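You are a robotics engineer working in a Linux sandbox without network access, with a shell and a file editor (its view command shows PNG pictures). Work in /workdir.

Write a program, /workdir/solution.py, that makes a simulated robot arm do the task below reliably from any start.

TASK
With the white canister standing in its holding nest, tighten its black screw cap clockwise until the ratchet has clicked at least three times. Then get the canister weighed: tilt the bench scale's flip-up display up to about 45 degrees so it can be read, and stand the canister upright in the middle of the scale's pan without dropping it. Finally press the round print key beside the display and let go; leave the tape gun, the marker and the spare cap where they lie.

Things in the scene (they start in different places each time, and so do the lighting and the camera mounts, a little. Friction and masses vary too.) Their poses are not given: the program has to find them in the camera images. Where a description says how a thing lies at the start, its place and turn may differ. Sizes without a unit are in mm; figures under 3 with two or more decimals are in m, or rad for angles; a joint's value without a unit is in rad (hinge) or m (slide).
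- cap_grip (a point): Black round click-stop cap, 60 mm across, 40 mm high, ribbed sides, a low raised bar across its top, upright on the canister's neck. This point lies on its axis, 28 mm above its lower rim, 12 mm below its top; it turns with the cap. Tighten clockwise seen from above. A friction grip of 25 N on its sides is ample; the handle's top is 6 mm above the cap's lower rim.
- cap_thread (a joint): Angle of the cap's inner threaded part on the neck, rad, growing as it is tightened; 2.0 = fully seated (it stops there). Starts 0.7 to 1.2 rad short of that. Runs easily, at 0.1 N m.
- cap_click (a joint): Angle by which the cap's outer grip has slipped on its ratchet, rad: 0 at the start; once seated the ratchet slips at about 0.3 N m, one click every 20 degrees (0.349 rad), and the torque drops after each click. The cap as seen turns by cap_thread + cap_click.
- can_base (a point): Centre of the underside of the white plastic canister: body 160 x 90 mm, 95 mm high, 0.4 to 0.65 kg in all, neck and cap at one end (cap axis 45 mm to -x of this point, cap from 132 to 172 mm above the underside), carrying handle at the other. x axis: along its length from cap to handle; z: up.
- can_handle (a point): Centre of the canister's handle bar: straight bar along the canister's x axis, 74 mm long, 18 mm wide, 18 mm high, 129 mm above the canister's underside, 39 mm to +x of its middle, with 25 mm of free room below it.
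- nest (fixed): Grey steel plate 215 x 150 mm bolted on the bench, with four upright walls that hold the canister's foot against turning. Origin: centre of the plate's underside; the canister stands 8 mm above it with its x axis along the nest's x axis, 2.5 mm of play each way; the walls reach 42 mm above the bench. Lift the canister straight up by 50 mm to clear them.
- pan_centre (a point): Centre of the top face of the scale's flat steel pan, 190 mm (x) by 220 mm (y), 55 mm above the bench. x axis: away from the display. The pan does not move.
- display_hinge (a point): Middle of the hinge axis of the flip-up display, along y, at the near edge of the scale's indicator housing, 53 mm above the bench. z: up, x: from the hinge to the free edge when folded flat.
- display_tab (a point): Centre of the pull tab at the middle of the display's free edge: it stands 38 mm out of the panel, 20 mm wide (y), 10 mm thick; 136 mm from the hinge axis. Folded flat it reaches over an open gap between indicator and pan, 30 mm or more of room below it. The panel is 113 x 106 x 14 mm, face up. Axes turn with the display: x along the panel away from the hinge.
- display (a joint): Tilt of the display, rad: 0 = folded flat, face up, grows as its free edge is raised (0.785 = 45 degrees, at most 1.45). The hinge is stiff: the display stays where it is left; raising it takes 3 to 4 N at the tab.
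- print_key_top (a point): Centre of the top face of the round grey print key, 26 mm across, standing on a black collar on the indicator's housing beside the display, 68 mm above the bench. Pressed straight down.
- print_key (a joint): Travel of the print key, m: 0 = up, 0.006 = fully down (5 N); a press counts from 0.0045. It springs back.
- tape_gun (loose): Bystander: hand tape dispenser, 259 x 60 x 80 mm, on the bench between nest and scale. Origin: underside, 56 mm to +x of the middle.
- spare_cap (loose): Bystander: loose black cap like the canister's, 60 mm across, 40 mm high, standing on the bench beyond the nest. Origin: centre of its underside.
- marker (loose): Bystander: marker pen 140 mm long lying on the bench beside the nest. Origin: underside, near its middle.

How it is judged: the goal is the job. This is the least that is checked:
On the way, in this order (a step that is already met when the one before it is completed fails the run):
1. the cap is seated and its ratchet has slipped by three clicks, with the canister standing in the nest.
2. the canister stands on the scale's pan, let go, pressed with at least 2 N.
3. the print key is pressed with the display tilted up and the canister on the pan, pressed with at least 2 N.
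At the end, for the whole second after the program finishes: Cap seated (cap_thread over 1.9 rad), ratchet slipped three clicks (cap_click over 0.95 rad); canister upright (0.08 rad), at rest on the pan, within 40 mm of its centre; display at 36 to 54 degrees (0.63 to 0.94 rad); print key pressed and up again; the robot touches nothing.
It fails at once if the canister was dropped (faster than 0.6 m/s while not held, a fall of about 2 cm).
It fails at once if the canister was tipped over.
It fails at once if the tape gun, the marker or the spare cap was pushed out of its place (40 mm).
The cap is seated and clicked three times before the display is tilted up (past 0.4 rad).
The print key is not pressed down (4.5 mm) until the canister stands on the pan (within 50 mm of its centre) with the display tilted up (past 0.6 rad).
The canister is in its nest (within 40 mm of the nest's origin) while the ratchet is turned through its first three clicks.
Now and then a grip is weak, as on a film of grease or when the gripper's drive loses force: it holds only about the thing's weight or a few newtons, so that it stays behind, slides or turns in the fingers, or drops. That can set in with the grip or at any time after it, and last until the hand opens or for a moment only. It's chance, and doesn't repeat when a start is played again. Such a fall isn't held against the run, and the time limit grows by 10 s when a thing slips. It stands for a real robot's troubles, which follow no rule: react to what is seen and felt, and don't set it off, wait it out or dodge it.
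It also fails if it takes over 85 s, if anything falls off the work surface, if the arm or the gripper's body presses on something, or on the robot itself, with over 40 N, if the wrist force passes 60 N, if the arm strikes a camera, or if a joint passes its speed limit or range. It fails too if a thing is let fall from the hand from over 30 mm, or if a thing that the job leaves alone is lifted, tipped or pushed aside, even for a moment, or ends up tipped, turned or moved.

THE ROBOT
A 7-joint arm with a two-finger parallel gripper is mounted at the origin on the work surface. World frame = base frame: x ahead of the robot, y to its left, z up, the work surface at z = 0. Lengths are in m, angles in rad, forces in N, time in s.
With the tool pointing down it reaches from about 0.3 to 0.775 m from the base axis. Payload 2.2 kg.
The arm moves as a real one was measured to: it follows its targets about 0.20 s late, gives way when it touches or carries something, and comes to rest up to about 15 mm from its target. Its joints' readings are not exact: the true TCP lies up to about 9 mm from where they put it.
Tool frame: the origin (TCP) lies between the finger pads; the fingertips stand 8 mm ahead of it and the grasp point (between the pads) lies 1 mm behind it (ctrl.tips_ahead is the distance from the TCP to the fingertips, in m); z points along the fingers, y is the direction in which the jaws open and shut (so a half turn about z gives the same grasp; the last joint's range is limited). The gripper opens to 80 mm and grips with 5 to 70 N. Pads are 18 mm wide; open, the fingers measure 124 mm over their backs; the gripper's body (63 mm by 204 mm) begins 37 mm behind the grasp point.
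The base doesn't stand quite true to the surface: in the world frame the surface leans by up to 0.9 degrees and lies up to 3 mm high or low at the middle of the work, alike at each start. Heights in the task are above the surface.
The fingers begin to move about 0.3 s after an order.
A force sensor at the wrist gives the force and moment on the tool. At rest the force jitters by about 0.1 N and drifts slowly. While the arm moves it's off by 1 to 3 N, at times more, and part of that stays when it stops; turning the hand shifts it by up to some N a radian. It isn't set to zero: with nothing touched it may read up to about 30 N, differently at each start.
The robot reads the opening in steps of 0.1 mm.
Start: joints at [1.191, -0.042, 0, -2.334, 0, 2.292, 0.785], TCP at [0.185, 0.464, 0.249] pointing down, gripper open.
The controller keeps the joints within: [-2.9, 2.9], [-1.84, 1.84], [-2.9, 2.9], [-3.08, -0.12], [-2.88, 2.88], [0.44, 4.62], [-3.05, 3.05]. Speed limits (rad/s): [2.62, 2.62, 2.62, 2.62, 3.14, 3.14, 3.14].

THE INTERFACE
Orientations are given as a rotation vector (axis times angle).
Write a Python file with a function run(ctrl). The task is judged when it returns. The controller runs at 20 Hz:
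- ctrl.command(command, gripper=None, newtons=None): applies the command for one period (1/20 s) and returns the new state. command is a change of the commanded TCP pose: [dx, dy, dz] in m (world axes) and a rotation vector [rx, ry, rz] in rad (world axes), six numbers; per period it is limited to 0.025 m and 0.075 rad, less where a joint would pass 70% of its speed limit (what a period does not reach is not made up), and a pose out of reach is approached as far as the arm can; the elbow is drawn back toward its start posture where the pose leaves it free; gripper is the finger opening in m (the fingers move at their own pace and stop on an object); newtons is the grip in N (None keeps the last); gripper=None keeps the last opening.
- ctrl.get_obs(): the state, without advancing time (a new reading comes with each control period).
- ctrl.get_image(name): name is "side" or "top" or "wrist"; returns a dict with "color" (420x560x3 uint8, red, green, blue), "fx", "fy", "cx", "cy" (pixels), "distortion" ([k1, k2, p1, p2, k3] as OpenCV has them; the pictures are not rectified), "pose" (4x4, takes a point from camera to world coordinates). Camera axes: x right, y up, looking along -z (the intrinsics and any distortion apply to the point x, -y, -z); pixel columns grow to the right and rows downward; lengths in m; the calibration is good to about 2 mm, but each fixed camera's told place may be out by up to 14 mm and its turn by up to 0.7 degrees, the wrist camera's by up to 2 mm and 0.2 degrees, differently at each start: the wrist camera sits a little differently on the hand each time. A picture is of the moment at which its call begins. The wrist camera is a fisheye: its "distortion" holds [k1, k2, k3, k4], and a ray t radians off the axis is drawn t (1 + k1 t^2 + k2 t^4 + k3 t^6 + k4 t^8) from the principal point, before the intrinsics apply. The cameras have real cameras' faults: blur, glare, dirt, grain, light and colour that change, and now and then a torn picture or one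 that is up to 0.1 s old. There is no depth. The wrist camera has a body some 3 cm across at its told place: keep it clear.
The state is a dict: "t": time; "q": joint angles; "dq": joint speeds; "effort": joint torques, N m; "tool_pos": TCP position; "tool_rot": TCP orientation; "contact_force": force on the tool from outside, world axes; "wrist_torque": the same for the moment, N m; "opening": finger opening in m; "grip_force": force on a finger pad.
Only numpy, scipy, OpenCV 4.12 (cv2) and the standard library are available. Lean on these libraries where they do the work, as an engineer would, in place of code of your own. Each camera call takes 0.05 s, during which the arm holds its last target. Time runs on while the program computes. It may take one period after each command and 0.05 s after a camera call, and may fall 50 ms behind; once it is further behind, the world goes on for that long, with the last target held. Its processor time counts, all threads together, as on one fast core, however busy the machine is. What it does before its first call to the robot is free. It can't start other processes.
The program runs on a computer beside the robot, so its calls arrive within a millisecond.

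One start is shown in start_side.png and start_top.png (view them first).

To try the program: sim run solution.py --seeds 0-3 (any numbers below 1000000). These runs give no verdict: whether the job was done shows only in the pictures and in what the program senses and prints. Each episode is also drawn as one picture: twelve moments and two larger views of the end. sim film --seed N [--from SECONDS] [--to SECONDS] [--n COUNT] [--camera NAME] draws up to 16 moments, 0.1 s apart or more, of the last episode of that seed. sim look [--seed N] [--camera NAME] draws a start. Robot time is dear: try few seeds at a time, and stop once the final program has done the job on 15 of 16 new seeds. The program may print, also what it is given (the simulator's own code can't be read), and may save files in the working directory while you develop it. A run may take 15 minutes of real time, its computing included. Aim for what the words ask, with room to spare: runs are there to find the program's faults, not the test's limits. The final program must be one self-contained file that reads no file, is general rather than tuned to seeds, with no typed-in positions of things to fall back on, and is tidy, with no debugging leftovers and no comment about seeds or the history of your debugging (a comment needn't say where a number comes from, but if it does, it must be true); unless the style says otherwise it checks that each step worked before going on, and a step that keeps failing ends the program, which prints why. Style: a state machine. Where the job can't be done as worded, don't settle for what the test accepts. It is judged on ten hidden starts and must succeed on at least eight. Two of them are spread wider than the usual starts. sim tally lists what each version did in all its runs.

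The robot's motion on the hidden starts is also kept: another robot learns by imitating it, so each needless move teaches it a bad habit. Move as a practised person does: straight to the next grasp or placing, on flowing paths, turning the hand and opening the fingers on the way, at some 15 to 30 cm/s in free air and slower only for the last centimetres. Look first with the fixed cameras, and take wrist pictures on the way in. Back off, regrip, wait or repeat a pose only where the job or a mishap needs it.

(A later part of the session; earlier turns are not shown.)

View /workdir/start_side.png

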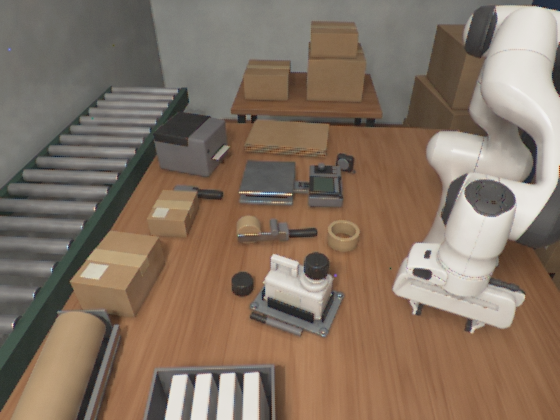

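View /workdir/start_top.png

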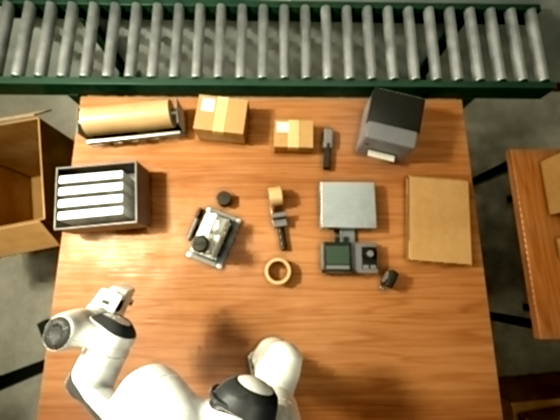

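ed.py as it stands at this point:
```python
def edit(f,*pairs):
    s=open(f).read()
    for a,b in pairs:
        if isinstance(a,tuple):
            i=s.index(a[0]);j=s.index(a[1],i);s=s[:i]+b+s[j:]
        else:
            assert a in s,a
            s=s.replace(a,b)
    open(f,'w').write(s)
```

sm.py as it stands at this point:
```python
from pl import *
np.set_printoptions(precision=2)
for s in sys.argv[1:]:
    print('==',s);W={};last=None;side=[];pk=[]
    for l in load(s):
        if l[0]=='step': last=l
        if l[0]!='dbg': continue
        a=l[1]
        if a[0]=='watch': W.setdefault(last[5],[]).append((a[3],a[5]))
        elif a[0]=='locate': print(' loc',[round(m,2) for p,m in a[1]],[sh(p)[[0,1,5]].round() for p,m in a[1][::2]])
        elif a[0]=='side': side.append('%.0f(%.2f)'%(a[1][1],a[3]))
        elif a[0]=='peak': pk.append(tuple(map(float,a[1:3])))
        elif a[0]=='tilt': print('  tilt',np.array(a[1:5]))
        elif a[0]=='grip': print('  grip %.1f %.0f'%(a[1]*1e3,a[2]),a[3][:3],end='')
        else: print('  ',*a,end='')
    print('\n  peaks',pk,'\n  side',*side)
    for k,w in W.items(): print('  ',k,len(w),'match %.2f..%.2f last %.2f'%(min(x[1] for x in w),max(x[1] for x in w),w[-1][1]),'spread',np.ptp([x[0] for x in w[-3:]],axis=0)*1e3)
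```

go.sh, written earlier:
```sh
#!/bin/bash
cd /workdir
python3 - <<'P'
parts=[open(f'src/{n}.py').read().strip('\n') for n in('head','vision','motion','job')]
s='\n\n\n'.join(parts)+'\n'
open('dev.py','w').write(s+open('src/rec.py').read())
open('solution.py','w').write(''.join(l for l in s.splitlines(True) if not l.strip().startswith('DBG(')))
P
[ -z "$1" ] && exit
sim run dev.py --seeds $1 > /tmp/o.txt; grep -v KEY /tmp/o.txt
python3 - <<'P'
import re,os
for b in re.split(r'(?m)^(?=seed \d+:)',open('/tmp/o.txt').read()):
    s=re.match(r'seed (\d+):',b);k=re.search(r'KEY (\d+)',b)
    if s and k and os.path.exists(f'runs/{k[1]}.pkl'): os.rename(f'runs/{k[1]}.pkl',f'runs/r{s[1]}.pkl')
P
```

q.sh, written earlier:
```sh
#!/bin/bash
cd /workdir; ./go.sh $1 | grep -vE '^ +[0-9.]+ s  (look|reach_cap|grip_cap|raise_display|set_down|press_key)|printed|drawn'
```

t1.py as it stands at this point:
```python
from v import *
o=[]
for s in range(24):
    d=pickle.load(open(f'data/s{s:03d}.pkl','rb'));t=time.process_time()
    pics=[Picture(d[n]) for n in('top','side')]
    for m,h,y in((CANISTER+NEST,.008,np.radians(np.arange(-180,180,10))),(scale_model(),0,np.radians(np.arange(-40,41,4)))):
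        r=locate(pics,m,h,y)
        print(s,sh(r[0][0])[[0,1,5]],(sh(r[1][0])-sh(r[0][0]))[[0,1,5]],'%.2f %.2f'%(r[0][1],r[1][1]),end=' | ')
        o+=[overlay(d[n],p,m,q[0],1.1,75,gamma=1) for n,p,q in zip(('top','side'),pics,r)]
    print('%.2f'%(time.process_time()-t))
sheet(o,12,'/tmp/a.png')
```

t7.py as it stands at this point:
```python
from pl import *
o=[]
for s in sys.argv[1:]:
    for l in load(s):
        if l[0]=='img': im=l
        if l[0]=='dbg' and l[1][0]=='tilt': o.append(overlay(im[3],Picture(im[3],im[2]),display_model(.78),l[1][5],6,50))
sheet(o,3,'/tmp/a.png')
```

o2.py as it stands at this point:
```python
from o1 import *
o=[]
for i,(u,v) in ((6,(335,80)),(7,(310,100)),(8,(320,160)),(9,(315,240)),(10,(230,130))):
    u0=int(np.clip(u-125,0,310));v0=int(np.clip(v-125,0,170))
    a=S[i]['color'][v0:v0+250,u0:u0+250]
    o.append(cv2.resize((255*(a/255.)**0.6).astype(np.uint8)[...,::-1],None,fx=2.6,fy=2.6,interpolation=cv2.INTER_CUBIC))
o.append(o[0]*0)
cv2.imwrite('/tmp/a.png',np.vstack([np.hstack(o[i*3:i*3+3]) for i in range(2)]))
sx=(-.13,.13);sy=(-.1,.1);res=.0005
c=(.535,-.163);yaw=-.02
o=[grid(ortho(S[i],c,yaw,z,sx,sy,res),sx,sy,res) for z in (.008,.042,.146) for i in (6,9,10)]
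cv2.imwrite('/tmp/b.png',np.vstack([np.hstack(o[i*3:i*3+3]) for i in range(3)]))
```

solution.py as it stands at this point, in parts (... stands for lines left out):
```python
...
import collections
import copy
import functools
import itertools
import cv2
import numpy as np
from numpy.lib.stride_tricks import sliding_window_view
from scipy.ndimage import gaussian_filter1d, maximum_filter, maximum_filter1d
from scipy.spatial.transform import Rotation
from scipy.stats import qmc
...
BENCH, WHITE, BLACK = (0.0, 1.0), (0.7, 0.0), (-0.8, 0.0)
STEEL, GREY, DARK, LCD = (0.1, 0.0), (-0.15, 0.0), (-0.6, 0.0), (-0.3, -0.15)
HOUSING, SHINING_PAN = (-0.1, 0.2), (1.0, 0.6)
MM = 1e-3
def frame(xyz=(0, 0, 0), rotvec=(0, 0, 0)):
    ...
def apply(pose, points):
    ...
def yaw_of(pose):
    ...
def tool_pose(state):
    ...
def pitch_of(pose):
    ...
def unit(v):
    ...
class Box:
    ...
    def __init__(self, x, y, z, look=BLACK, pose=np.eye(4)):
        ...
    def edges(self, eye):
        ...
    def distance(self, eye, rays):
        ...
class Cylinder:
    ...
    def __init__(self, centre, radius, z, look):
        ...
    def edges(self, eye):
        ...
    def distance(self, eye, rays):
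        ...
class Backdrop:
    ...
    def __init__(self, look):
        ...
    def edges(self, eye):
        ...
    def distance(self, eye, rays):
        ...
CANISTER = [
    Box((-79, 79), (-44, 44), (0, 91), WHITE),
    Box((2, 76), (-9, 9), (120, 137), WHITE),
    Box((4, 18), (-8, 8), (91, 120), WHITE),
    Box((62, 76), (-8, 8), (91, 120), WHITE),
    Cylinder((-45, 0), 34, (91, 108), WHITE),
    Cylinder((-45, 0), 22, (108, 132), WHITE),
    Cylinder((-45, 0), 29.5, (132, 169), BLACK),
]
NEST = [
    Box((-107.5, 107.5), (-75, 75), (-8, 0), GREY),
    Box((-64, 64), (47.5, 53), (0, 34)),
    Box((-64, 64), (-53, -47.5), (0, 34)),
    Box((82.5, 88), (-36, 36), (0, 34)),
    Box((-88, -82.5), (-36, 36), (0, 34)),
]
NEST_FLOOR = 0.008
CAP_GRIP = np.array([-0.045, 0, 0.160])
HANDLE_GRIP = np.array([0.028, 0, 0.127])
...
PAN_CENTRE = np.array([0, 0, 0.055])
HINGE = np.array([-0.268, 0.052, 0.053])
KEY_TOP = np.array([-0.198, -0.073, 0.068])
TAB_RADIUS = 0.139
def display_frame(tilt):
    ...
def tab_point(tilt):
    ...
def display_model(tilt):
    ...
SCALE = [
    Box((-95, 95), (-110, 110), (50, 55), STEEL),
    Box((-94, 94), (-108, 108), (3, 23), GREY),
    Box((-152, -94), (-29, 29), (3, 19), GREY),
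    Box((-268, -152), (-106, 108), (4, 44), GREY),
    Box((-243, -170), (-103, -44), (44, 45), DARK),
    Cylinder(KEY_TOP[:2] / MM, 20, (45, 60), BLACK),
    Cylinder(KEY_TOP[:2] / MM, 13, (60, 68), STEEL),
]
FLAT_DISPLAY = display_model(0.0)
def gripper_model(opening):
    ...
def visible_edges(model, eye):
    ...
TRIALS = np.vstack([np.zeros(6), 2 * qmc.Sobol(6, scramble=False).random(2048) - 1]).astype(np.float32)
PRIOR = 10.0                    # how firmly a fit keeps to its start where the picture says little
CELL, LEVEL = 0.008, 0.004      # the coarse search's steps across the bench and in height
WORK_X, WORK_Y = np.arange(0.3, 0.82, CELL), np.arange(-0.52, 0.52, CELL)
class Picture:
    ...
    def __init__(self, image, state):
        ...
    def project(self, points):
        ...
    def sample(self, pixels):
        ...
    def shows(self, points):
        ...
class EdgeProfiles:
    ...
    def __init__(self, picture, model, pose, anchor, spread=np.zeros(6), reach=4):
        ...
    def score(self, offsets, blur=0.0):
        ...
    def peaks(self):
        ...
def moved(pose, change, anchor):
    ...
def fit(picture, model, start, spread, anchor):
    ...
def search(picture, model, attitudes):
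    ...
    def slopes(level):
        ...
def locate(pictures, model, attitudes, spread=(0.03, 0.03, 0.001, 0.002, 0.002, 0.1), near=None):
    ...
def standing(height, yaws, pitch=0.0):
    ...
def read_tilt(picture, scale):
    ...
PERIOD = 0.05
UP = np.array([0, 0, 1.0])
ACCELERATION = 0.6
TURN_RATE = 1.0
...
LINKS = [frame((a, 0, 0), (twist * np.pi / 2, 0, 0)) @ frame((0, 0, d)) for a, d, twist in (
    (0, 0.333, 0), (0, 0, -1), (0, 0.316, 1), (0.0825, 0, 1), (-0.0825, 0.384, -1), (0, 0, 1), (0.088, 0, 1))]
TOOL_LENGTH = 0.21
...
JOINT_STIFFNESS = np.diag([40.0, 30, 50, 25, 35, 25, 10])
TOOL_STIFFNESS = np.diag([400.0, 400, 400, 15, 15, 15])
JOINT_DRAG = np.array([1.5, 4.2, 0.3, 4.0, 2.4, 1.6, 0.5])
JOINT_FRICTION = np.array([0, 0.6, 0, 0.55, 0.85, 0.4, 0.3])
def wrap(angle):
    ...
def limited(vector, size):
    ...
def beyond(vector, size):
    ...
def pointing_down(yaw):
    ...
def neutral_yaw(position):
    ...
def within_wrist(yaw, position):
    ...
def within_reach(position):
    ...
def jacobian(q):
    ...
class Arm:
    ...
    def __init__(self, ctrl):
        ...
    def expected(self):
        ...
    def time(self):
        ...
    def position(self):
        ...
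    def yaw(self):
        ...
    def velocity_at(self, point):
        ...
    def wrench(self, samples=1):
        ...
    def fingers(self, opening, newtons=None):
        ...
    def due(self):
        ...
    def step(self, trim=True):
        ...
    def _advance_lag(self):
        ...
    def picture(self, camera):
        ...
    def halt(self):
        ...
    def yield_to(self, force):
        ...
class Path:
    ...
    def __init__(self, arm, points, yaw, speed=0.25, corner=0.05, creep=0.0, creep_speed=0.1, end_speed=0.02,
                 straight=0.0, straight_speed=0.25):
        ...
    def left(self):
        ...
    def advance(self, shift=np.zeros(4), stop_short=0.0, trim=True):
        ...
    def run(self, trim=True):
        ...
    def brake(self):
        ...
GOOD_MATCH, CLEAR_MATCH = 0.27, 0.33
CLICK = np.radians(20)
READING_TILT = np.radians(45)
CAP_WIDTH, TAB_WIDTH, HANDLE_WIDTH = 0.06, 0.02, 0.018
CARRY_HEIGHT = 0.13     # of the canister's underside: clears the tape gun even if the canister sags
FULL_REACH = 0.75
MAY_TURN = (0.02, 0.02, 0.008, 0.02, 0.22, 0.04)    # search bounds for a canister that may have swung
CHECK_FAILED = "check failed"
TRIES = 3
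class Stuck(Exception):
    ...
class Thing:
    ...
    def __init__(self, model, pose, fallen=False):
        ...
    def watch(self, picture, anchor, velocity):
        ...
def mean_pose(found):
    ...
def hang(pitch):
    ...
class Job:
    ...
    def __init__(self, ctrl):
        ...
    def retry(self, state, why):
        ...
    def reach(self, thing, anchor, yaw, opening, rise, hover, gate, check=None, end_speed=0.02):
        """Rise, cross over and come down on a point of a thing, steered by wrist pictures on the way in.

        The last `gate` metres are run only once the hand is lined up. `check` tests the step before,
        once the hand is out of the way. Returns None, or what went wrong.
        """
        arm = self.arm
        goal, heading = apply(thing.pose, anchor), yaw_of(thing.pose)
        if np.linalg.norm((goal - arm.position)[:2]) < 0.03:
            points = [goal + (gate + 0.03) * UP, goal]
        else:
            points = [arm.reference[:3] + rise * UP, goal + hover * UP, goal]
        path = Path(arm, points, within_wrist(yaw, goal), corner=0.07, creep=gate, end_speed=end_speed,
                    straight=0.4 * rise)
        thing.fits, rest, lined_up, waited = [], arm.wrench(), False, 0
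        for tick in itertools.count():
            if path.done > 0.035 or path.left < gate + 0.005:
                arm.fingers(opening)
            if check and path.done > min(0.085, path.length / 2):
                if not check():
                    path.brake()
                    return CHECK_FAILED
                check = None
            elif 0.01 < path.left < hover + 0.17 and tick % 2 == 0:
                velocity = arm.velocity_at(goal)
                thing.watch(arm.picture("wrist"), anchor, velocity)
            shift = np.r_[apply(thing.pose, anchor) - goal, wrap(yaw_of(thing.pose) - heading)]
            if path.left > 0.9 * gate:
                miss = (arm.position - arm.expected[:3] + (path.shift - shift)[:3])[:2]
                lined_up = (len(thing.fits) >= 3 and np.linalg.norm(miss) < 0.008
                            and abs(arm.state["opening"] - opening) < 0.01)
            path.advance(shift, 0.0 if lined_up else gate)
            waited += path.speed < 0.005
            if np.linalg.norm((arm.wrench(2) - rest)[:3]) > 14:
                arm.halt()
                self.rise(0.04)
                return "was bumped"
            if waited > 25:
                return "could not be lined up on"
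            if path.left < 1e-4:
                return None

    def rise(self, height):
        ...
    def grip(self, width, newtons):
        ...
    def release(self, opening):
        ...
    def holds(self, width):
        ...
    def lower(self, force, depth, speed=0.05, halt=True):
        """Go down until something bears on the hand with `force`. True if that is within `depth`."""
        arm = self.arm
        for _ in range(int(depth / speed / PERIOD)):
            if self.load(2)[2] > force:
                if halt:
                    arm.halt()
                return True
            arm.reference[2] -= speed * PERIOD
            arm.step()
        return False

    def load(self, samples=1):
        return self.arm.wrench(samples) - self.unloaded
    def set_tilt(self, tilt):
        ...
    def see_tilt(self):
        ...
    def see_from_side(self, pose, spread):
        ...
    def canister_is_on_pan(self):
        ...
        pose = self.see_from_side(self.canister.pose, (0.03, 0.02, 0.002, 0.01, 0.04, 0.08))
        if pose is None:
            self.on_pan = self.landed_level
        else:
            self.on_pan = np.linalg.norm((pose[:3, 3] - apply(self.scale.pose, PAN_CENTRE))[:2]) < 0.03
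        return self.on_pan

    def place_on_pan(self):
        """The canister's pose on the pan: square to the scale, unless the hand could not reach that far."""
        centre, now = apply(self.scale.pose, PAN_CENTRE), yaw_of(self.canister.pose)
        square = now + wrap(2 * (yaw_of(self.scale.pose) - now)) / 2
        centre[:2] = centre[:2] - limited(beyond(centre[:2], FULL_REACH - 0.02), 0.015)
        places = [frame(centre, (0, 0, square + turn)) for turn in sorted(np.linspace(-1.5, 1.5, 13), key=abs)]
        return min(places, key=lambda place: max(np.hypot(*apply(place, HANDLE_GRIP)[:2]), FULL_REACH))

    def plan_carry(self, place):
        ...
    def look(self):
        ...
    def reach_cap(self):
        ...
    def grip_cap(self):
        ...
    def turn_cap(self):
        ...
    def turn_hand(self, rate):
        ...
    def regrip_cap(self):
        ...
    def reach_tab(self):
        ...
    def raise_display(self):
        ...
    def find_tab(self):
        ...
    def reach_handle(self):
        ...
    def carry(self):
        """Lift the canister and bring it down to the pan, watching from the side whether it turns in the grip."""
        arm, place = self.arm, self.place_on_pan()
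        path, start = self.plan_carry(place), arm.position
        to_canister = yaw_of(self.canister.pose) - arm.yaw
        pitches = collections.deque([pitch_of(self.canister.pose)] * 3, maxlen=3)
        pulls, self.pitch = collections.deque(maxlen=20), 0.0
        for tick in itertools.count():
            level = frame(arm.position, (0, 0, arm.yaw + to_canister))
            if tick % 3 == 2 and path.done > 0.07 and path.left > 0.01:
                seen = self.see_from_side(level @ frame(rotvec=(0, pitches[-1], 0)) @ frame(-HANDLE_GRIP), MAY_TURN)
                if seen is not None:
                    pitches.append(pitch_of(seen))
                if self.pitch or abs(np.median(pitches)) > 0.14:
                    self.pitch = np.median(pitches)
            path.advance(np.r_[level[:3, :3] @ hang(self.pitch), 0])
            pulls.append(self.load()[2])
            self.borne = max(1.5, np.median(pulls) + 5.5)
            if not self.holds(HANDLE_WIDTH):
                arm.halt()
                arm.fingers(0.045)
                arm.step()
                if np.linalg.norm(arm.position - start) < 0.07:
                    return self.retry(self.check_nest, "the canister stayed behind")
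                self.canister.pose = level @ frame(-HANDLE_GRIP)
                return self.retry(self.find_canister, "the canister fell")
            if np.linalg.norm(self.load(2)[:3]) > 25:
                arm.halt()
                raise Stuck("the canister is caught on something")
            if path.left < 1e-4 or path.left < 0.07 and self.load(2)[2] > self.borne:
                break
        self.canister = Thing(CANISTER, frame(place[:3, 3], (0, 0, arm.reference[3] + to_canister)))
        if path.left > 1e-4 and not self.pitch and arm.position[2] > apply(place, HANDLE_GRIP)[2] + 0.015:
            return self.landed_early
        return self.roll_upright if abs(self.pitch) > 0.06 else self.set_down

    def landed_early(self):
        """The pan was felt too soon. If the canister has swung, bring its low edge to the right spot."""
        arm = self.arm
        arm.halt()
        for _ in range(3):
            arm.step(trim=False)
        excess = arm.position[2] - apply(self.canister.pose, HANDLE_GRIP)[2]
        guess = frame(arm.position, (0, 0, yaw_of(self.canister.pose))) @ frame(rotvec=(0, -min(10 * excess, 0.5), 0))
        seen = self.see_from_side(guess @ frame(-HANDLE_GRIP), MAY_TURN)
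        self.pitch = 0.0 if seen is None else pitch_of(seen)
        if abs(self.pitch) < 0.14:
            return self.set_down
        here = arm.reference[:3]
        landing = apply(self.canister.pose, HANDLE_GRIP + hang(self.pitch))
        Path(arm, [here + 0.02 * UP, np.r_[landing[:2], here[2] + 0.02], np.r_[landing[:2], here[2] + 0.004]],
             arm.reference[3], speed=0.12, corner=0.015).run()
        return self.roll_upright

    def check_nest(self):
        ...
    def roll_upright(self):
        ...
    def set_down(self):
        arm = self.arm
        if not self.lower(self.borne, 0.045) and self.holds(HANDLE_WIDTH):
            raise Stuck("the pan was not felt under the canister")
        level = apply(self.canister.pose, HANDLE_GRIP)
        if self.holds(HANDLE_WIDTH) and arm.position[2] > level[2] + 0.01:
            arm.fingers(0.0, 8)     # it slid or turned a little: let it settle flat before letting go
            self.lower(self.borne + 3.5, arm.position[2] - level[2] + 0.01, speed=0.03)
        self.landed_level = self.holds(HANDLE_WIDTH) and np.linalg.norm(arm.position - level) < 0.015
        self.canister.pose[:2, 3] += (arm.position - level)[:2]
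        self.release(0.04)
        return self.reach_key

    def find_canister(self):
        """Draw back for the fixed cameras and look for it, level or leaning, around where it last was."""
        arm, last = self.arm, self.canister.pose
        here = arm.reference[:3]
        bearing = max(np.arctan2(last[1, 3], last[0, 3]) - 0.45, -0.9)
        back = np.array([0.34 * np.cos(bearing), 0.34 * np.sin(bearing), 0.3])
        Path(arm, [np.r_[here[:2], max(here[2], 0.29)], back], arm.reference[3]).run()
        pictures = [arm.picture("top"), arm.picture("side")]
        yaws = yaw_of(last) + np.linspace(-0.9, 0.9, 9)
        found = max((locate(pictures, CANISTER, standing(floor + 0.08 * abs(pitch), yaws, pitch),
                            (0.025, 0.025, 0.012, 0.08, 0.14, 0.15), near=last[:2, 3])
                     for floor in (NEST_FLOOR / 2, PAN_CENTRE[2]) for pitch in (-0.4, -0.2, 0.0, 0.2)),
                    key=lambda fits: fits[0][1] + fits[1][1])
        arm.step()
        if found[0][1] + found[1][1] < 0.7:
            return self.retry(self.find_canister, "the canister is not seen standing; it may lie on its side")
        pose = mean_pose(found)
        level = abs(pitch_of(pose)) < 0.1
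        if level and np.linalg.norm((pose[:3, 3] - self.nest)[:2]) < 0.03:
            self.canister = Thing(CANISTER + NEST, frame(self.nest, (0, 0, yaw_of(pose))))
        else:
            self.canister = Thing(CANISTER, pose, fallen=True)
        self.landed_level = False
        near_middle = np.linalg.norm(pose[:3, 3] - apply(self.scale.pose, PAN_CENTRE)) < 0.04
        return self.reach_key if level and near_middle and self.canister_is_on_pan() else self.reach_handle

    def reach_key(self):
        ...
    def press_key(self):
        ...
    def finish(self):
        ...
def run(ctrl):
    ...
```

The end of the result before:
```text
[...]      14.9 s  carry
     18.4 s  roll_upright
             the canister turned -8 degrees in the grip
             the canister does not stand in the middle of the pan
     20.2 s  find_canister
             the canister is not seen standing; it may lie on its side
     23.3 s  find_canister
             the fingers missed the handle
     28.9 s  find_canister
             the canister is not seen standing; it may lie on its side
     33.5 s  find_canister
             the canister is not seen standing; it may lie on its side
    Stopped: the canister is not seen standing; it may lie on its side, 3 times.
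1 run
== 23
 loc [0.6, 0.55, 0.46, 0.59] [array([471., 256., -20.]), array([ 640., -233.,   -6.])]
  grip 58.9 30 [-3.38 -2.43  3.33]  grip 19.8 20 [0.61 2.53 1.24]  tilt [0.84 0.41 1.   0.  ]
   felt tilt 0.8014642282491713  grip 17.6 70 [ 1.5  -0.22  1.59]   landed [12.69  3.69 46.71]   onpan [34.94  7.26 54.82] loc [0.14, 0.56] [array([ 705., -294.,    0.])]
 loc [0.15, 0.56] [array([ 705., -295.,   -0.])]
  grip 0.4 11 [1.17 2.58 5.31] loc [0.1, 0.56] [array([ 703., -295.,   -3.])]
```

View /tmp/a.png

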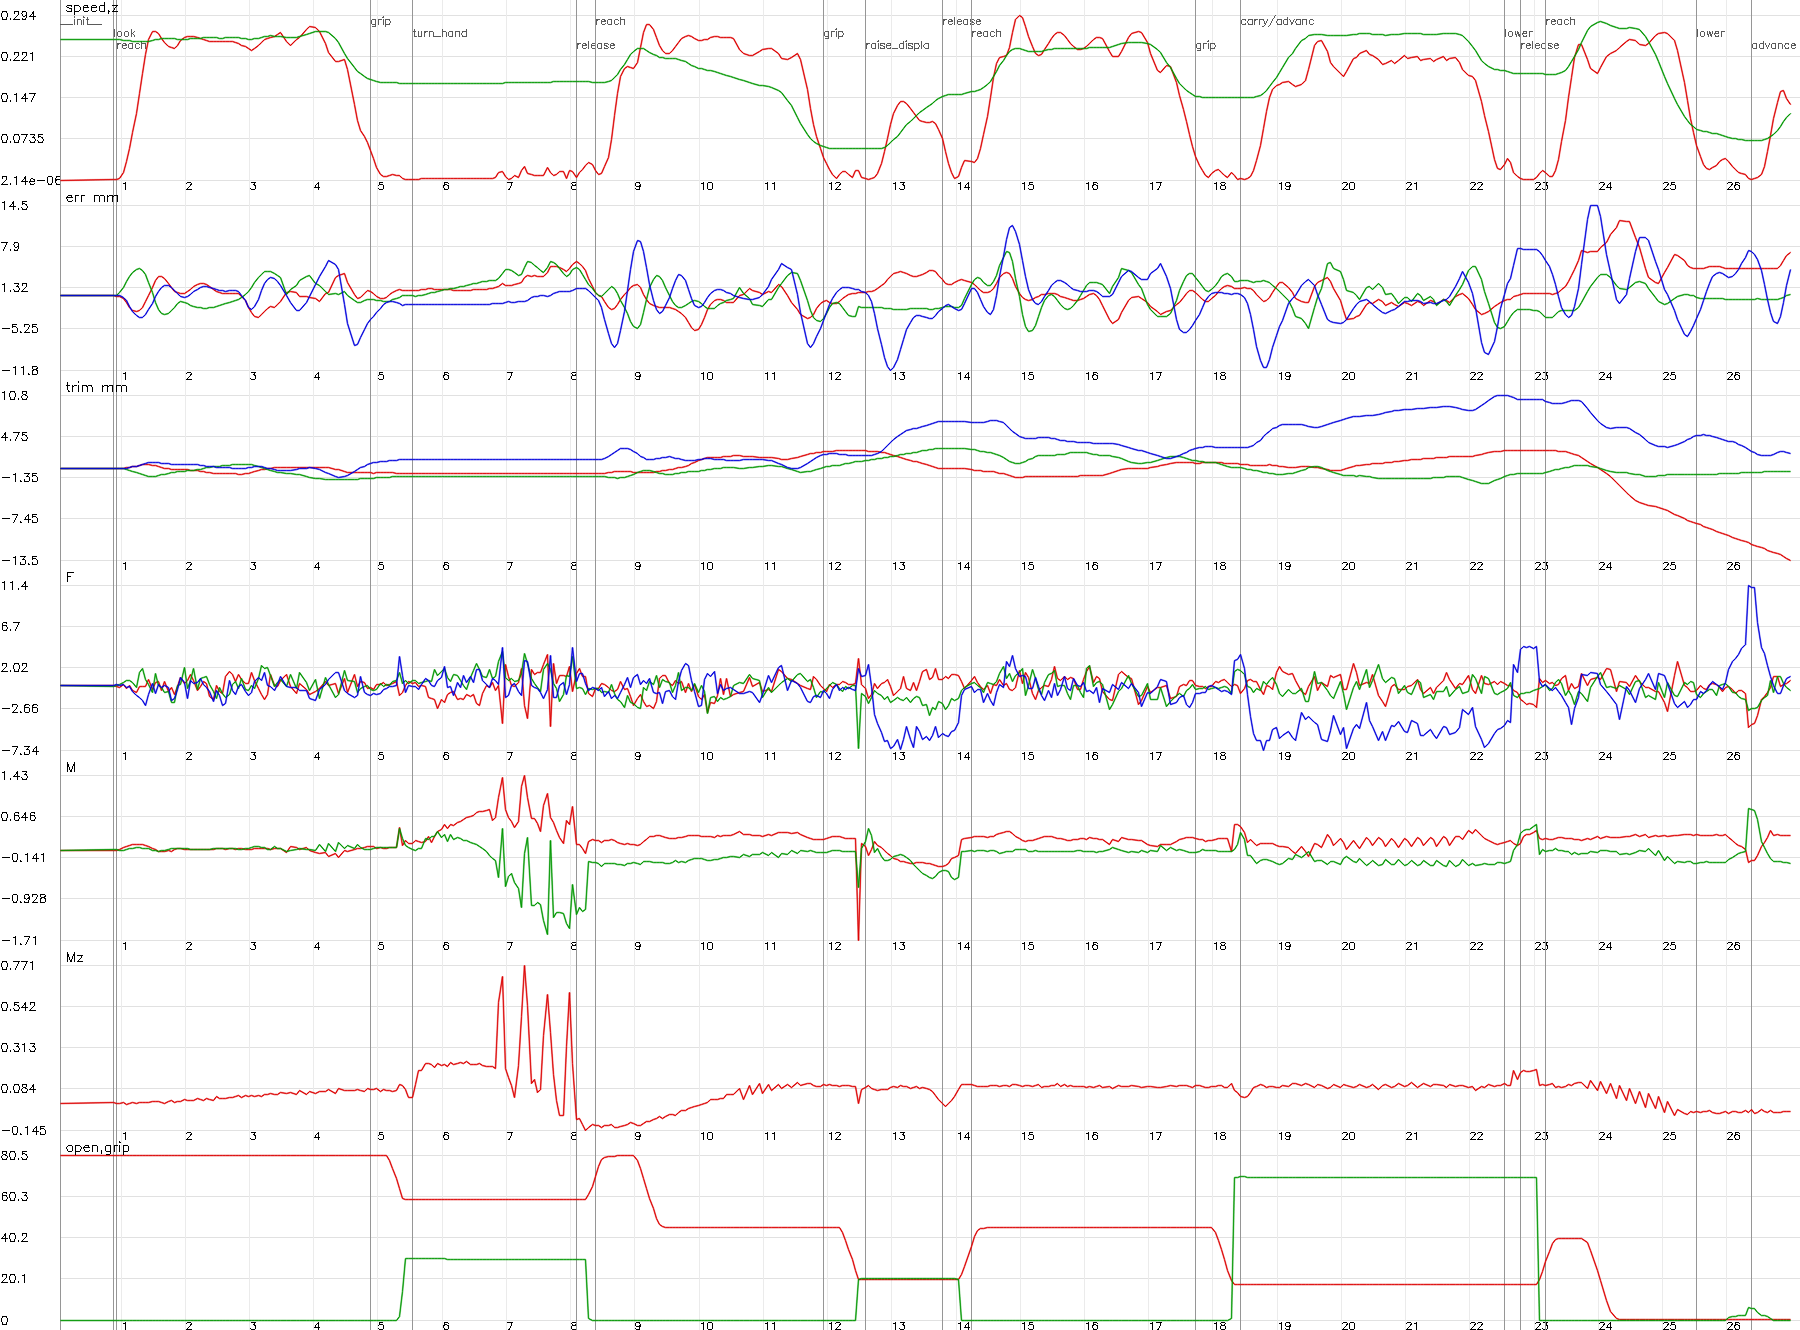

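```bash
cd /workdir; python3 - <<'E'
from ed import edit
edit('src/job.py',
("        if path.left > 1e-4 and not self.pitch and arm.position[2] > apply(place, HANDLE_GRIP)[2] + 0.015:","        if path.left > 1e-4 and arm.position[2] > apply(place, HANDLE_GRIP + hang(self.pitch))[2] + 0.015:"),
(("        arm.halt()\n        for _ in range(3):","        if abs(self.pitch) < 0.14:"),'''        arm.halt()
        arm.fingers(0.0, 70)
        for _ in range(3):
            arm.step(trim=False)
        excess = arm.position[2] - apply(self.canister.pose, HANDLE_GRIP)[2]
        guess = frame(arm.position, (0, 0, yaw_of(self.canister.pose))) @ frame(rotvec=(0, -min(12 * excess, 0.6), 0))
        seen = self.see_from_side(guess @ frame(-HANDLE_GRIP), MAY_TURN)
        self.pitch = pitch_of(guess if seen is None else seen)
'''),
("        self.landed_level = self.holds(","            if self.holds(HANDLE_WIDTH) and arm.position[2] > level[2] + 0.02:\n                return self.retry(self.landed_early, \"the canister does not settle flat\")\n        self.landed_level = self.holds("),
(("        found = max((locate(","        pose = mean_pose(found)"),'''        tries = [locate(pictures, CANISTER, standing(floor + 0.08 * abs(pitch), yaws, pitch),
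                        (0.025, 0.025, 0.012, 0.08, 0.14, 0.15), near=last[:2, 3])
                 for floor in (NEST_FLOOR / 2, PAN_CENTRE[2]) for pitch in (-0.4, -0.2, 0.0, 0.2)]
        found = max(tries, key=self.credence)
        DBG('locate', found)
        arm.step()
        if self.credence(found) < 0.7:
            return self.retry(self.find_canister, "the canister is not seen standing; it may lie on its side")
'''),
("    def place_on_pan(self):",'''    def credence(self, found):
        """How well two cameras, or one alone, show a fallen canister; nothing if that puts it inside the scale."""
        pose, matches = mean_pose(found), [match for _, match in found]
        if pose is None:
            return 0.0
        x, y, z = apply(np.linalg.inv(self.scale.pose), pose[:3, 3])
        return 0.0 if abs(x) < 0.11 and abs(y) < 0.12 and z < 0.04 else max(sum(matches), 1.5 * max(matches))

    def place_on_pan(self):'''))
E
echo "[('carry',2.65,0.4,0.0,5)]" > fault.txt; ./q.sh 23; python3 sm.py 23 | head -6; : > fault.txt; awk 'length>120' solution.py
cat > t12.py <<'E'
import sys;sys.argv=['x']
exec(open('solution.py').read())
import pickle
# offline check of the start-up search on all saved starts
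for s in range(24):
    d=pickle.load(open(f'data/s{s:03d}.pkl','rb'));P=[Picture(d[n],d['obs']) for n in('top','side')]
    a=locate(P,CANISTER+NEST,standing(NEST_FLOOR,np.radians(np.arange(-180,180,12))));b=locate(P,SCALE+FLAT_DISPLAY,standing(0,np.radians(np.arange(-40,41,5))))
    one=[locate([p],CANISTER+NEST,standing(NEST_FLOOR,np.radians(np.arange(-180,180,12))))[0][0] for p in P]+[locate([p],SCALE+FLAT_DISPLAY,standing(0,np.radians(np.arange(-40,41,5))))[0][0] for p in P]
    print(s,np.round([m for _,m in a+b],2),'single-camera agrees:',[int(abs(o-q[0]).max()<.05) for o,q in zip(one,a+b)])
E
OPENBLAS_NUM_THREADS=1 python3 t12.py
```

```text
seed 23: ran (28.29 s, 0.94 s of it while the program computed)
  peaks (forces smoothed over 0.04 s; joint_speed as a share of its limit): {'wrist_N': 16.13, 'joint_speed': 0.39}
     14.9 s  carry
     18.4 s  landed_early
     19.9 s  roll_upright
             the canister turned -44 degrees in the grip
    Done: cap clicked tight, display up, canister on the pan, print key pressed.
1 run
== 23
 loc [0.6, 0.55, 0.46, 0.59] [array([471., 256., -20.]), array([ 640., -233.,   -6.])]
  grip 58.9 30 [-4.   -1.62  5.01]  grip 19.8 20 [0.63 2.95 0.91]  tilt [0.84 0.4  1.   0.  ]
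   felt tilt 0.803725646065831  grip 17.6 70 [ 0.87 -0.14  2.03]   landed [1.67 3.28 6.47]   onpan [ 0.66 -2.3  54.6 ]   key [-0.68  1.   -8.55] 3.6178720983487955 [-6.3   3.58 13.72]
  peaks [(0.89, 0.5), (1.24, 0.58), (1.59, 0.48), (1.93, 0.56)] 
  side -3(0.42) -0(0.38) -1(0.45) -2(0.48) -1(0.43) -1(0.44) -1(0.38) -5(0.35) -2(0.40) -2(0.45) -4(0.41) -10(0.35) 2(0.16) -30(0.26) 1(0.06) -34(0.37) -44(0.47) -1(0.47)
0 [0.5  0.51 0.62 0.6 ] single-camera agrees: [1, 1, 1, 1]
1 [0.61 0.57 0.63 0.55] single-camera agrees: [1, 1, 1, 1]
2 [0.58 0.6  0.59 0.61] single-camera agrees: [1, 1, 1, 1]
3 [0.64 0.57 0.56 0.57] single-camera agrees: [1, 1, 1, 1]
4 [0.64 0.49 0.62 0.55] single-camera agrees: [1, 1, 1, 1]
5 [0.46 0.64 0.59 0.61] single-camera agrees: [1, 1, 1, 1]
6 [0.68 0.62 0.66 0.61] single-camera agrees: [1, 1, 1, 1]
7 [0.59 0.6  0.63 0.59] single-camera agrees: [1, 1, 1, 1]
8 [0.62 0.52 0.59 0.56] single-camera agrees: [1, 1, 1, 1]
9 [0.59 0.51 0.44 0.48] single-camera agrees: [1, 1, 1, 1]
10 [0.63 0.51 0.65 0.54] single-camera agrees: [1, 1, 1, 1]
11 [0.35 0.6  0.46 0.57] single-camera agrees: [1, 1, 1, 1]
12 [0.55 0.45 0.62 0.45] single-camera agrees: [1, 1, 1, 1]
13 [0.55 0.66 0.53 0.62] single-camera agrees: [1, 1, 1, 1]
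14 [0.53 0.57 0.58 0.51] single-camera agrees: [1, 1, 1, 1]
15 [0.65 0.48 0.45 0.55] single-camera agrees: [1, 1, 1, 1]
16 [0.63 0.55 0.66 0.45] single-camera agrees: [1, 1, 1, 1]
17 [0.59 0.62 0.56 0.53] single-camera agrees: [1, 1, 1, 1]
18 [0.46 0.59 0.62 0.53] single-camera agrees: [1, 1, 1, 1]
19 [0.58 0.55 0.62 0.4 ] single-camera agrees: [1, 1, 1, 1]
20 [0.59 0.59 0.62 0.46] single-camera agrees: [1, 1, 1, 1]
21 [0.55 0.46 0.6  0.53] single-camera agrees: [1, 1, 1, 1]
22 [0.65 0.62 0.55 0.59] single-camera agrees: [1, 1, 1, 1]
23 [0.6  0.55 0.46 0.59] single-camera agrees: [1, 1, 1, 1]
```

```bash
cd /workdir; ./go.sh; grep -nE 'DBG|seed|pickle|open\(' solution.py; python3 -m py_compile solution.py; F='^ +[0-9.]+ s  (look|reach_cap|grip_cap|turn_cap|reach_tab|reach_handle|reach_key|raise_display|set_down|press_key|finish|carry)|printed|drawn'; sim run solution.py --seeds 1000-1007 | tee /tmp/f1.txt | grep -vE "$F"
```

```text
seed 1000: ran (26.17 s, 0.68 s of it while the program computed)
  peaks (forces smoothed over 0.04 s; joint_speed as a share of its limit): {'wrist_N': 13.71, 'joint_speed': 0.44}
    Done: cap clicked tight, display up, canister on the pan, print key pressed.
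seed 1001: ran (22.86 s, 0.56 s of it while the program computed)
  peaks (forces smoothed over 0.04 s; joint_speed as a share of its limit): {'wrist_N': 13.76, 'joint_speed': 0.39}
    Done: cap clicked tight, display up, canister on the pan, print key pressed.
seed 1002: ran (28.17 s, 0.47 s of it while the program computed)
  peaks (forces smoothed over 0.04 s; joint_speed as a share of its limit): {'wrist_N': 15.29, 'joint_speed': 0.45}
    Done: cap clicked tight, display up, canister on the pan, print key pressed.
seed 1003: ran (24.25 s, 0.65 s of it while the program computed)
  peaks (forces smoothed over 0.04 s; joint_speed as a share of its limit): {'wrist_N': 14.84, 'joint_speed': 0.4}
    Done: cap clicked tight, display up, canister on the pan, print key pressed.
seed 1004: ran (25.45 s, 0.7 s of it while the program computed)
  peaks (forces smoothed over 0.04 s; joint_speed as a share of its limit): {'wrist_N': 16.35, 'joint_speed': 0.36}
    Done: cap clicked tight, display up, canister on the pan, print key pressed.
seed 1005: ran (24.93 s, 0.78 s of it while the program computed)
  peaks (forces smoothed over 0.04 s; joint_speed as a share of its limit): {'wrist_N': 15.22, 'joint_speed': 0.36}
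    Done: cap clicked tight, display up, canister on the pan, print key pressed.
seed 1006: ran (24.37 s, 0.72 s of it while the program computed)
  peaks (forces smoothed over 0.04 s; joint_speed as a share of its limit): {'wrist_N': 13.38, 'joint_speed': 0.4}
    Done: cap clicked tight, display up, canister on the pan, print key pressed.
seed 1007: ran (28.53 s, 0.63 s of it while the program computed)
  peaks (forces smoothed over 0.04 s; joint_speed as a share of its limit): {'wrist_N': 12.77, 'joint_speed': 0.44}
    Done: cap clicked tight, display up, canister on the pan, print key pressed.
8 run
```

```bash
cd /workdir; F='^ +[0-9.]+ s  (look|reach_cap|grip_cap|turn_cap|reach_tab|reach_handle|reach_key|raise_display|set_down|press_key|finish|carry)|printed|drawn'; sim run solution.py --seeds 1008-1015 | tee /tmp/f2.txt | grep -vE "$F"; python3 - <<'E'
import cv2,numpy as np,glob
o=[];p=[]
for s in range(1000,1016):
    f=glob.glob(f'/workdir/pics/film_*_{s}.png')
    if not f: print('no film',s);continue
    a=cv2.imread(f[0]);o.append(a[735:1005,690:1110].copy());cv2.putText(o[-1],str(s),(5,20),0,.7,(0,255,0),2)
    p.append(np.hstack([cv2.resize(a[y+60:y+205,x+70:x+220],None,fx=1.55,fy=1.55,interpolation=cv2.INTER_CUBIC) for x,y in((0,0),(900,450))]))
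cv2.imwrite('/tmp/a.png',np.vstack([np.hstack(o[i:i+4]) for i in range(0,len(o),4)]))
cv2.imwrite('/tmp/b.png',np.vstack([np.hstack(p[i:i+4]) for i in range(0,len(p),4)]))
E
```

View /tmp/a.png

View /tmp/b.png

```text
seed 1008: ran (27.38 s, 0.83 s of it while the program computed)
  peaks (forces smoothed over 0.04 s; joint_speed as a share of its limit): {'wrist_N': 14.6, 'joint_speed': 0.43}
    Done: cap clicked tight, display up, canister on the pan, print key pressed.
seed 1009: ran (24.92 s, 0.57 s of it while the program computed)
  peaks (forces smoothed over 0.04 s; joint_speed as a share of its limit): {'wrist_N': 14.04, 'joint_speed': 0.41}
    Done: cap clicked tight, display up, canister on the pan, print key pressed.
seed 1010: ran (26.54 s, 0.49 s of it while the program computed)
  peaks (forces smoothed over 0.04 s; joint_speed as a share of its limit): {'wrist_N': 12.06, 'joint_speed': 0.44}
    Done: cap clicked tight, display up, canister on the pan, print key pressed.
seed 1011: ran (28.32 s, 0.57 s of it while the program computed)
  peaks (forces smoothed over 0.04 s; joint_speed as a share of its limit): {'wrist_N': 14.39, 'joint_speed': 0.42}
    Done: cap clicked tight, display up, canister on the pan, print key pressed.
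seed 1012: ran (27.1 s, 0.85 s of it while the program computed)
  peaks (forces smoothed over 0.04 s; joint_speed as a share of its limit): {'wrist_N': 14.34, 'joint_speed': 0.41}
    Done: cap clicked tight, display up, canister on the pan, print key pressed.
seed 1013: ran (24.64 s, 0.89 s of it while the program computed)
  peaks (forces smoothed over 0.04 s; joint_speed as a share of its limit): {'wrist_N': 14.62, 'joint_speed': 0.36}
    Done: cap clicked tight, display up, canister on the pan, print key pressed.
seed 1014: ran (26.33 s, 0.68 s of it while the program computed)
  peaks (forces smoothed over 0.04 s; joint_speed as a share of its limit): {'wrist_N': 12.95, 'joint_speed': 0.43}
    Done: cap clicked tight, display up, canister on the pan, print key pressed.
seed 1015: ran (26.62 s, 0.62 s of it while the program computed)
  peaks (forces smoothed over 0.04 s; joint_speed as a share of its limit): {'wrist_N': 14.64, 'joint_speed': 0.41}
    Done: cap clicked tight, display up, canister on the pan, print key pressed.
8 run
```

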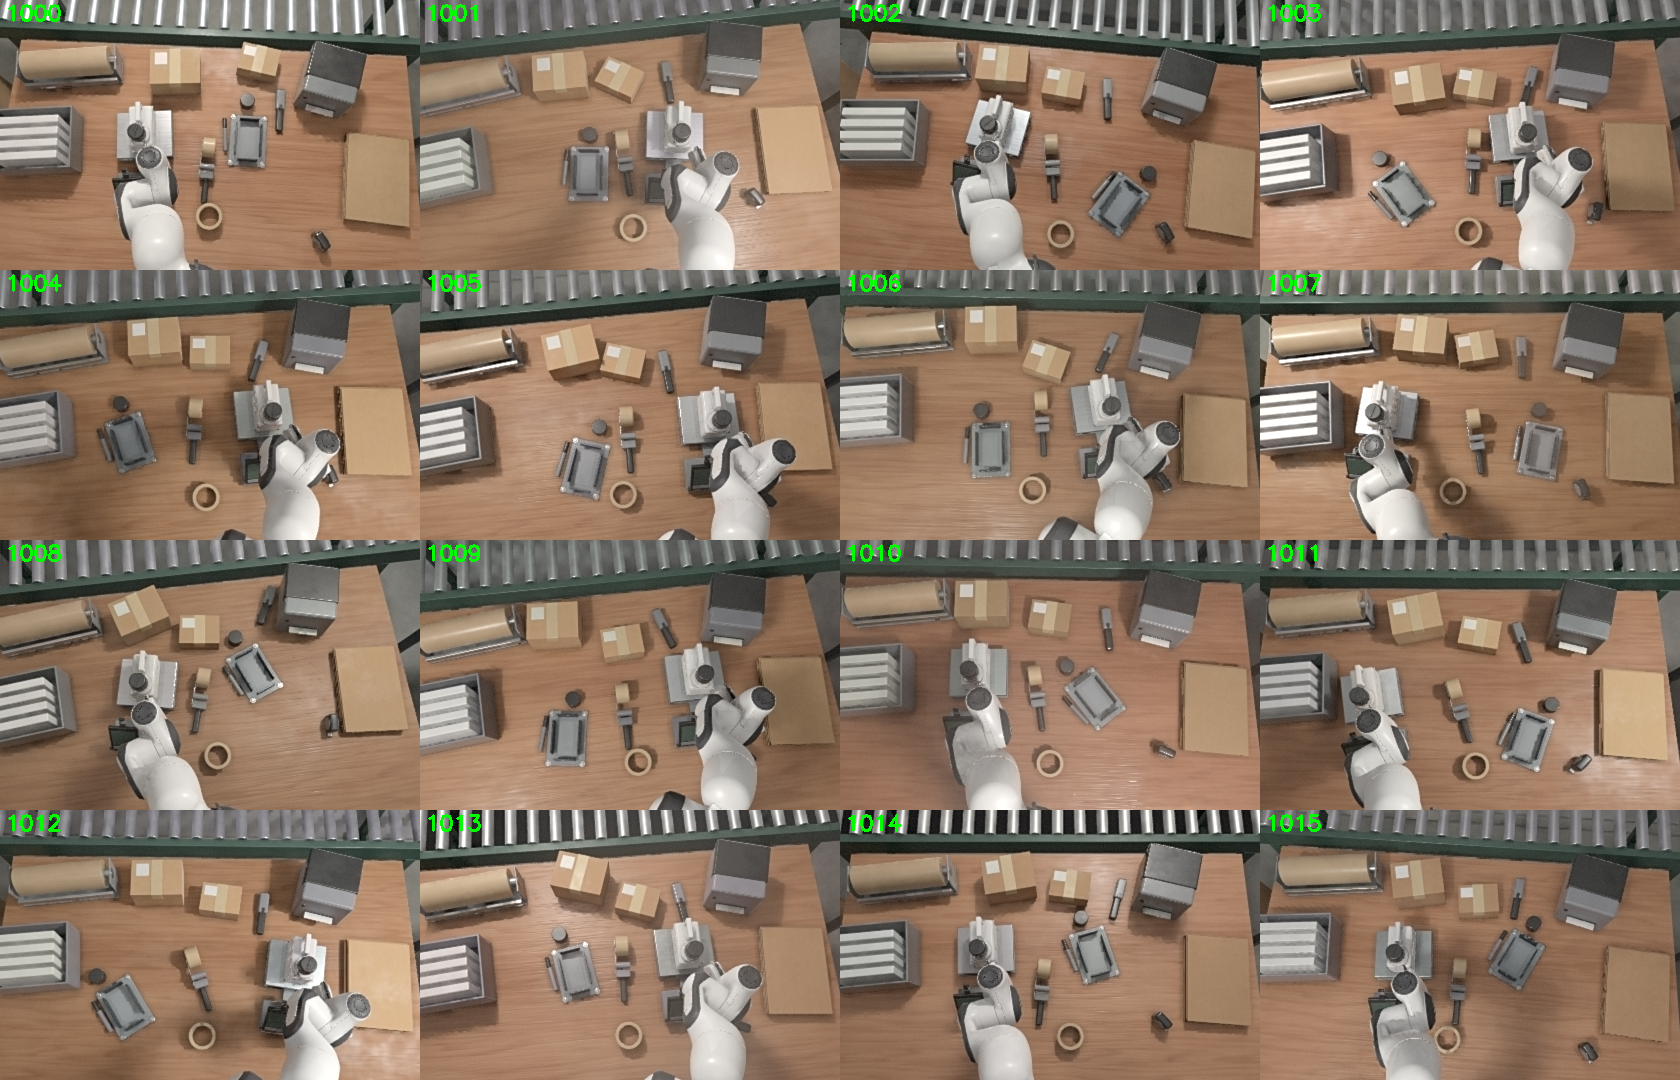

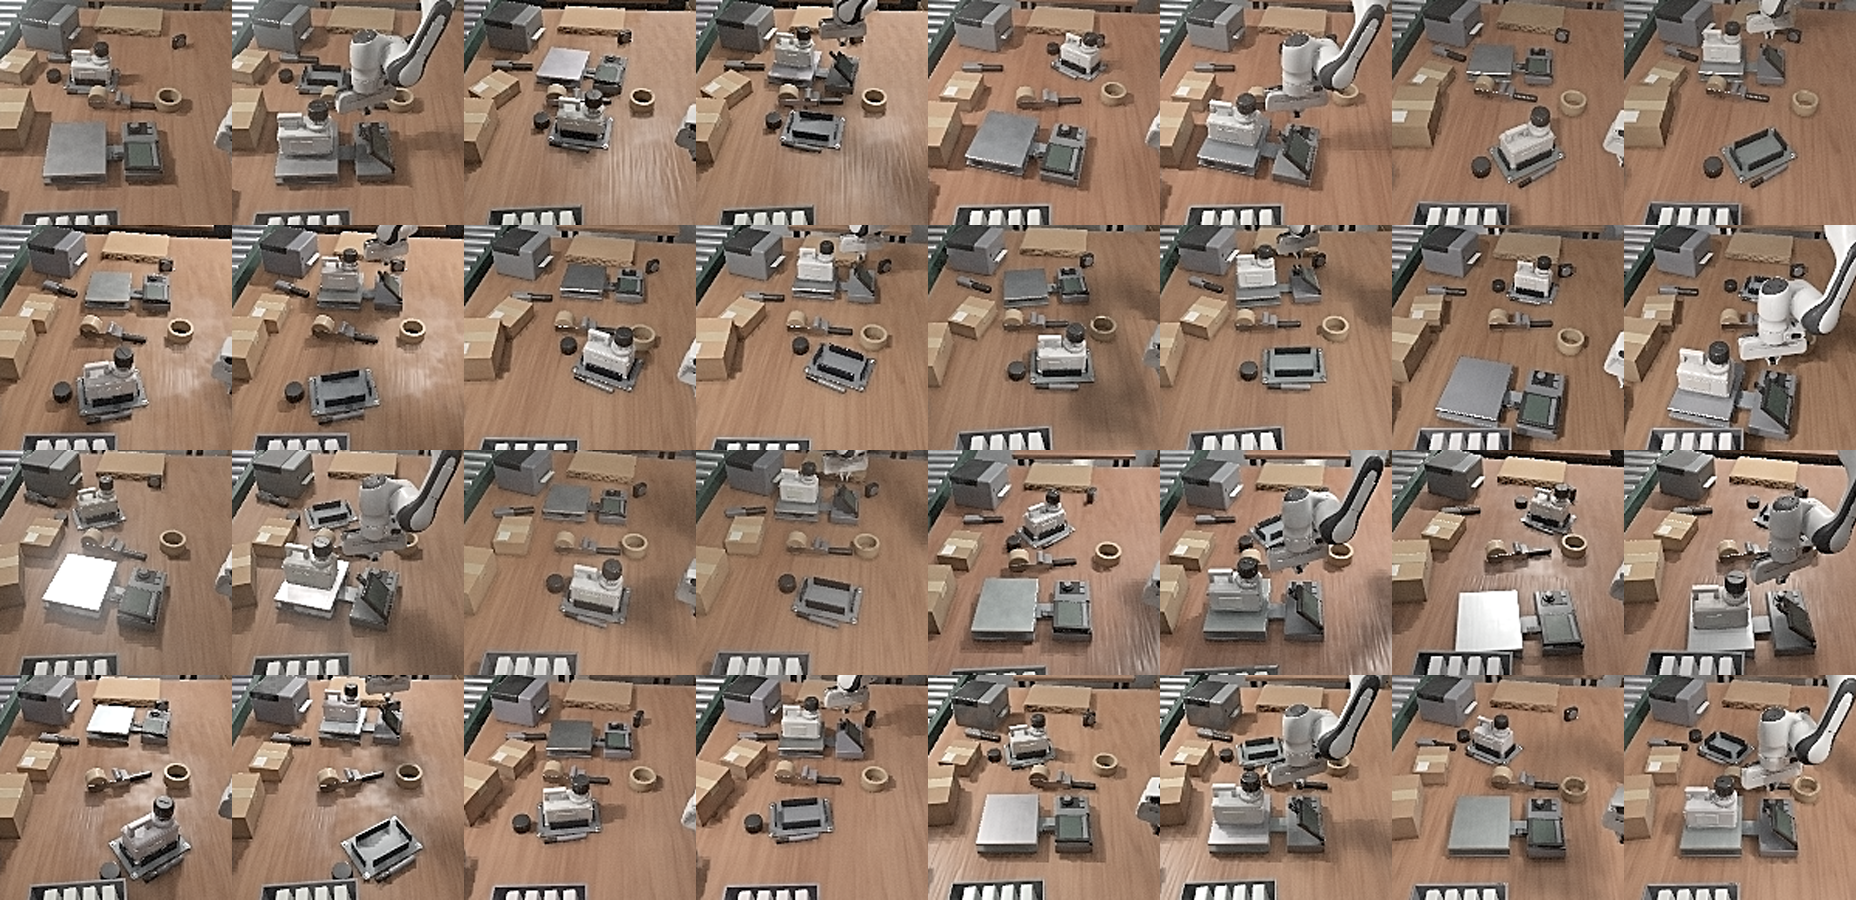

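```bash
cd /workdir; sim tally solution.py | tail -8; sed -n 1,24p solution.py; grep -n '#' solution.py | grep -v -- '----'; grep -c '^ *[0-9.]* s  ' /tmp/f1.txt /tmp/f2.txt
```

```text
version 7, dev.py: 2 runs, on seeds 9-10; peak wrist force 14 N, highest fall 15 mm, largest shift of a thing to be left alone 16 mm
version 8, dev.py: 10 runs, on seeds 11-20; peak wrist force 16 N, highest fall 0 mm, largest shift of a thing to be left alone 0 mm
version 9, dev.py: 2 runs, on seeds 21-22; peak wrist force 26 N, highest fall 11 mm, largest shift of a thing to be left alone 6 mm
version 10, dev.py: 2 runs, on seeds 21-22; peak wrist force 14 N, highest fall 13 mm, largest shift of a thing to be left alone 0 mm
version 11, dev.py: 1 runs, on seeds 23; peak wrist force 33 N, highest fall 1 mm, largest shift of a thing to be left alone 78 mm
version 12, dev.py: 1 runs, on seeds 23; peak wrist force 23 N, highest fall 2 mm, largest shift of a thing to be left alone 0 mm
version 13, dev.py: 1 runs, on seeds 23; peak wrist force 16 N, highest fall 0 mm, largest shift of a thing to be left alone 0 mm
version 14, solution.py as it stands: 16 runs, on seeds 1000-1015; peak wrist force 16 N, highest fall 0 mm, largest shift of a thing to be left alone 0 mm
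"""Tighten the canister's cap, tilt up the scale's display, weigh the canister and press the print key.

The canister and the scale are found by fitting block models to the edges in the camera pictures: first
in the two fixed cameras, then in the wrist camera on the way in to each grasp. `Job` is the state machine.
"""

import collections
import copy
import functools
import itertools

import cv2
import numpy as np
from numpy.lib.stride_tricks import sliding_window_view
from scipy.ndimage import gaussian_filter1d, maximum_filter, maximum_filter1d
from scipy.spatial.transform import Rotation
from scipy.stats import qmc

cv2.setNumThreads(1)


# ----------------------------------------------------------------------------------------------
# Shapes of the things, in their own frames
# ----------------------------------------------------------------------------------------------
23:# Shapes of the things, in their own frames
26:# How a surface looks: (lightness, warmth). Whatever lies behind a model is taken to be the bench.
133:# Canister frame: centre of its underside.
154:# Scale frame: on the bench under the centre of the pan.
215:# Finding the shapes in pictures
219:PRIOR = 10.0                    # how firmly a fit keeps to its start where the picture says little
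220:CELL, LEVEL = 0.008, 0.004      # the coarse search's steps across the bench and in height
281:        # Pixels across each edge per unit of shift, and of turn about the anchor.
405:# Moving the arm
412:# The arm's links as modified Denavit-Hartenberg parameters.
416:# A model of how the arm follows its targets: springs at the joints and at the tool, drag and friction.
605:        energy = limit ** 2 + 2 * ACCELERATION * self.s     # brake in time for each later limit
637:# The job
644:CARRY_HEIGHT = 0.13     # of the canister's underside: clears the tape gun even if the canister sags
646:MAY_TURN = (0.02, 0.02, 0.008, 0.02, 0.22, 0.04)    # search bounds for a canister that may have swung
710:        self.scale_from_side = None         # the scale as the side camera places it, with that camera's error
711:        self.wound_up = None                # the hand's yaw at the start of a turn of the cap
713:        self.borne = 0.0                    # the upward load which shows that the pan bears the canister
714:        self.unloaded = np.zeros(6)         # the force sensor's reading just before the last grip
1080:            arm.fingers(0.0, 8)     # it slid or turned a little: let it settle flat before letting go
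/tmp/f1.txt:96
/tmp/f2.txt:96
```

```bash
cd /workdir; sim tally | cut -c1-200
```

```text
versions 1-2: 26 runs
version 3, survey.py: 1 runs, on seeds 1; peak wrist force 2 N, highest fall 0 mm, largest shift of a thing to be left alone 0 mm
version 4, dev.py: 1 runs, on seeds 0; peak wrist force 13 N, highest fall 0 mm, largest shift of a thing to be left alone 0 mm
version 5, dev.py: 2 runs, on seeds 1-2; peak wrist force 18 N, highest fall 0 mm, largest shift of a thing to be left alone 0 mm
version 6, dev.py: 6 runs, on seeds 3-8; peak wrist force 16 N, highest fall 0 mm, largest shift of a thing to be left alone 0 mm
version 7, dev.py: 2 runs, on seeds 9-10; peak wrist force 14 N, highest fall 15 mm, largest shift of a thing to be left alone 16 mm
version 8, dev.py: 10 runs, on seeds 11-20; peak wrist force 16 N, highest fall 0 mm, largest shift of a thing to be left alone 0 mm
version 9, dev.py: 2 runs, on seeds 21-22; peak wrist force 26 N, highest fall 11 mm, largest shift of a thing to be left alone 6 mm
version 10, dev.py: 2 runs, on seeds 21-22; peak wrist force 14 N, highest fall 13 mm, largest shift of a thing to be left alone 0 mm
version 11, dev.py: 1 runs, on seeds 23; peak wrist force 33 N, highest fall 1 mm, largest shift of a thing to be left alone 78 mm
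version 12, dev.py: 1 runs, on seeds 23; peak wrist force 23 N, highest fall 2 mm, largest shift of a thing to be left alone 0 mm
version 13, dev.py: 1 runs, on seeds 23; peak wrist force 16 N, highest fall 0 mm, largest shift of a thing to be left alone 0 mm
version 14, solution.py as it stands: 16 runs, on seeds 1000-1015; peak wrist force 16 N, highest fall 0 mm, largest shift of a thing to be left alone 0 mm
```

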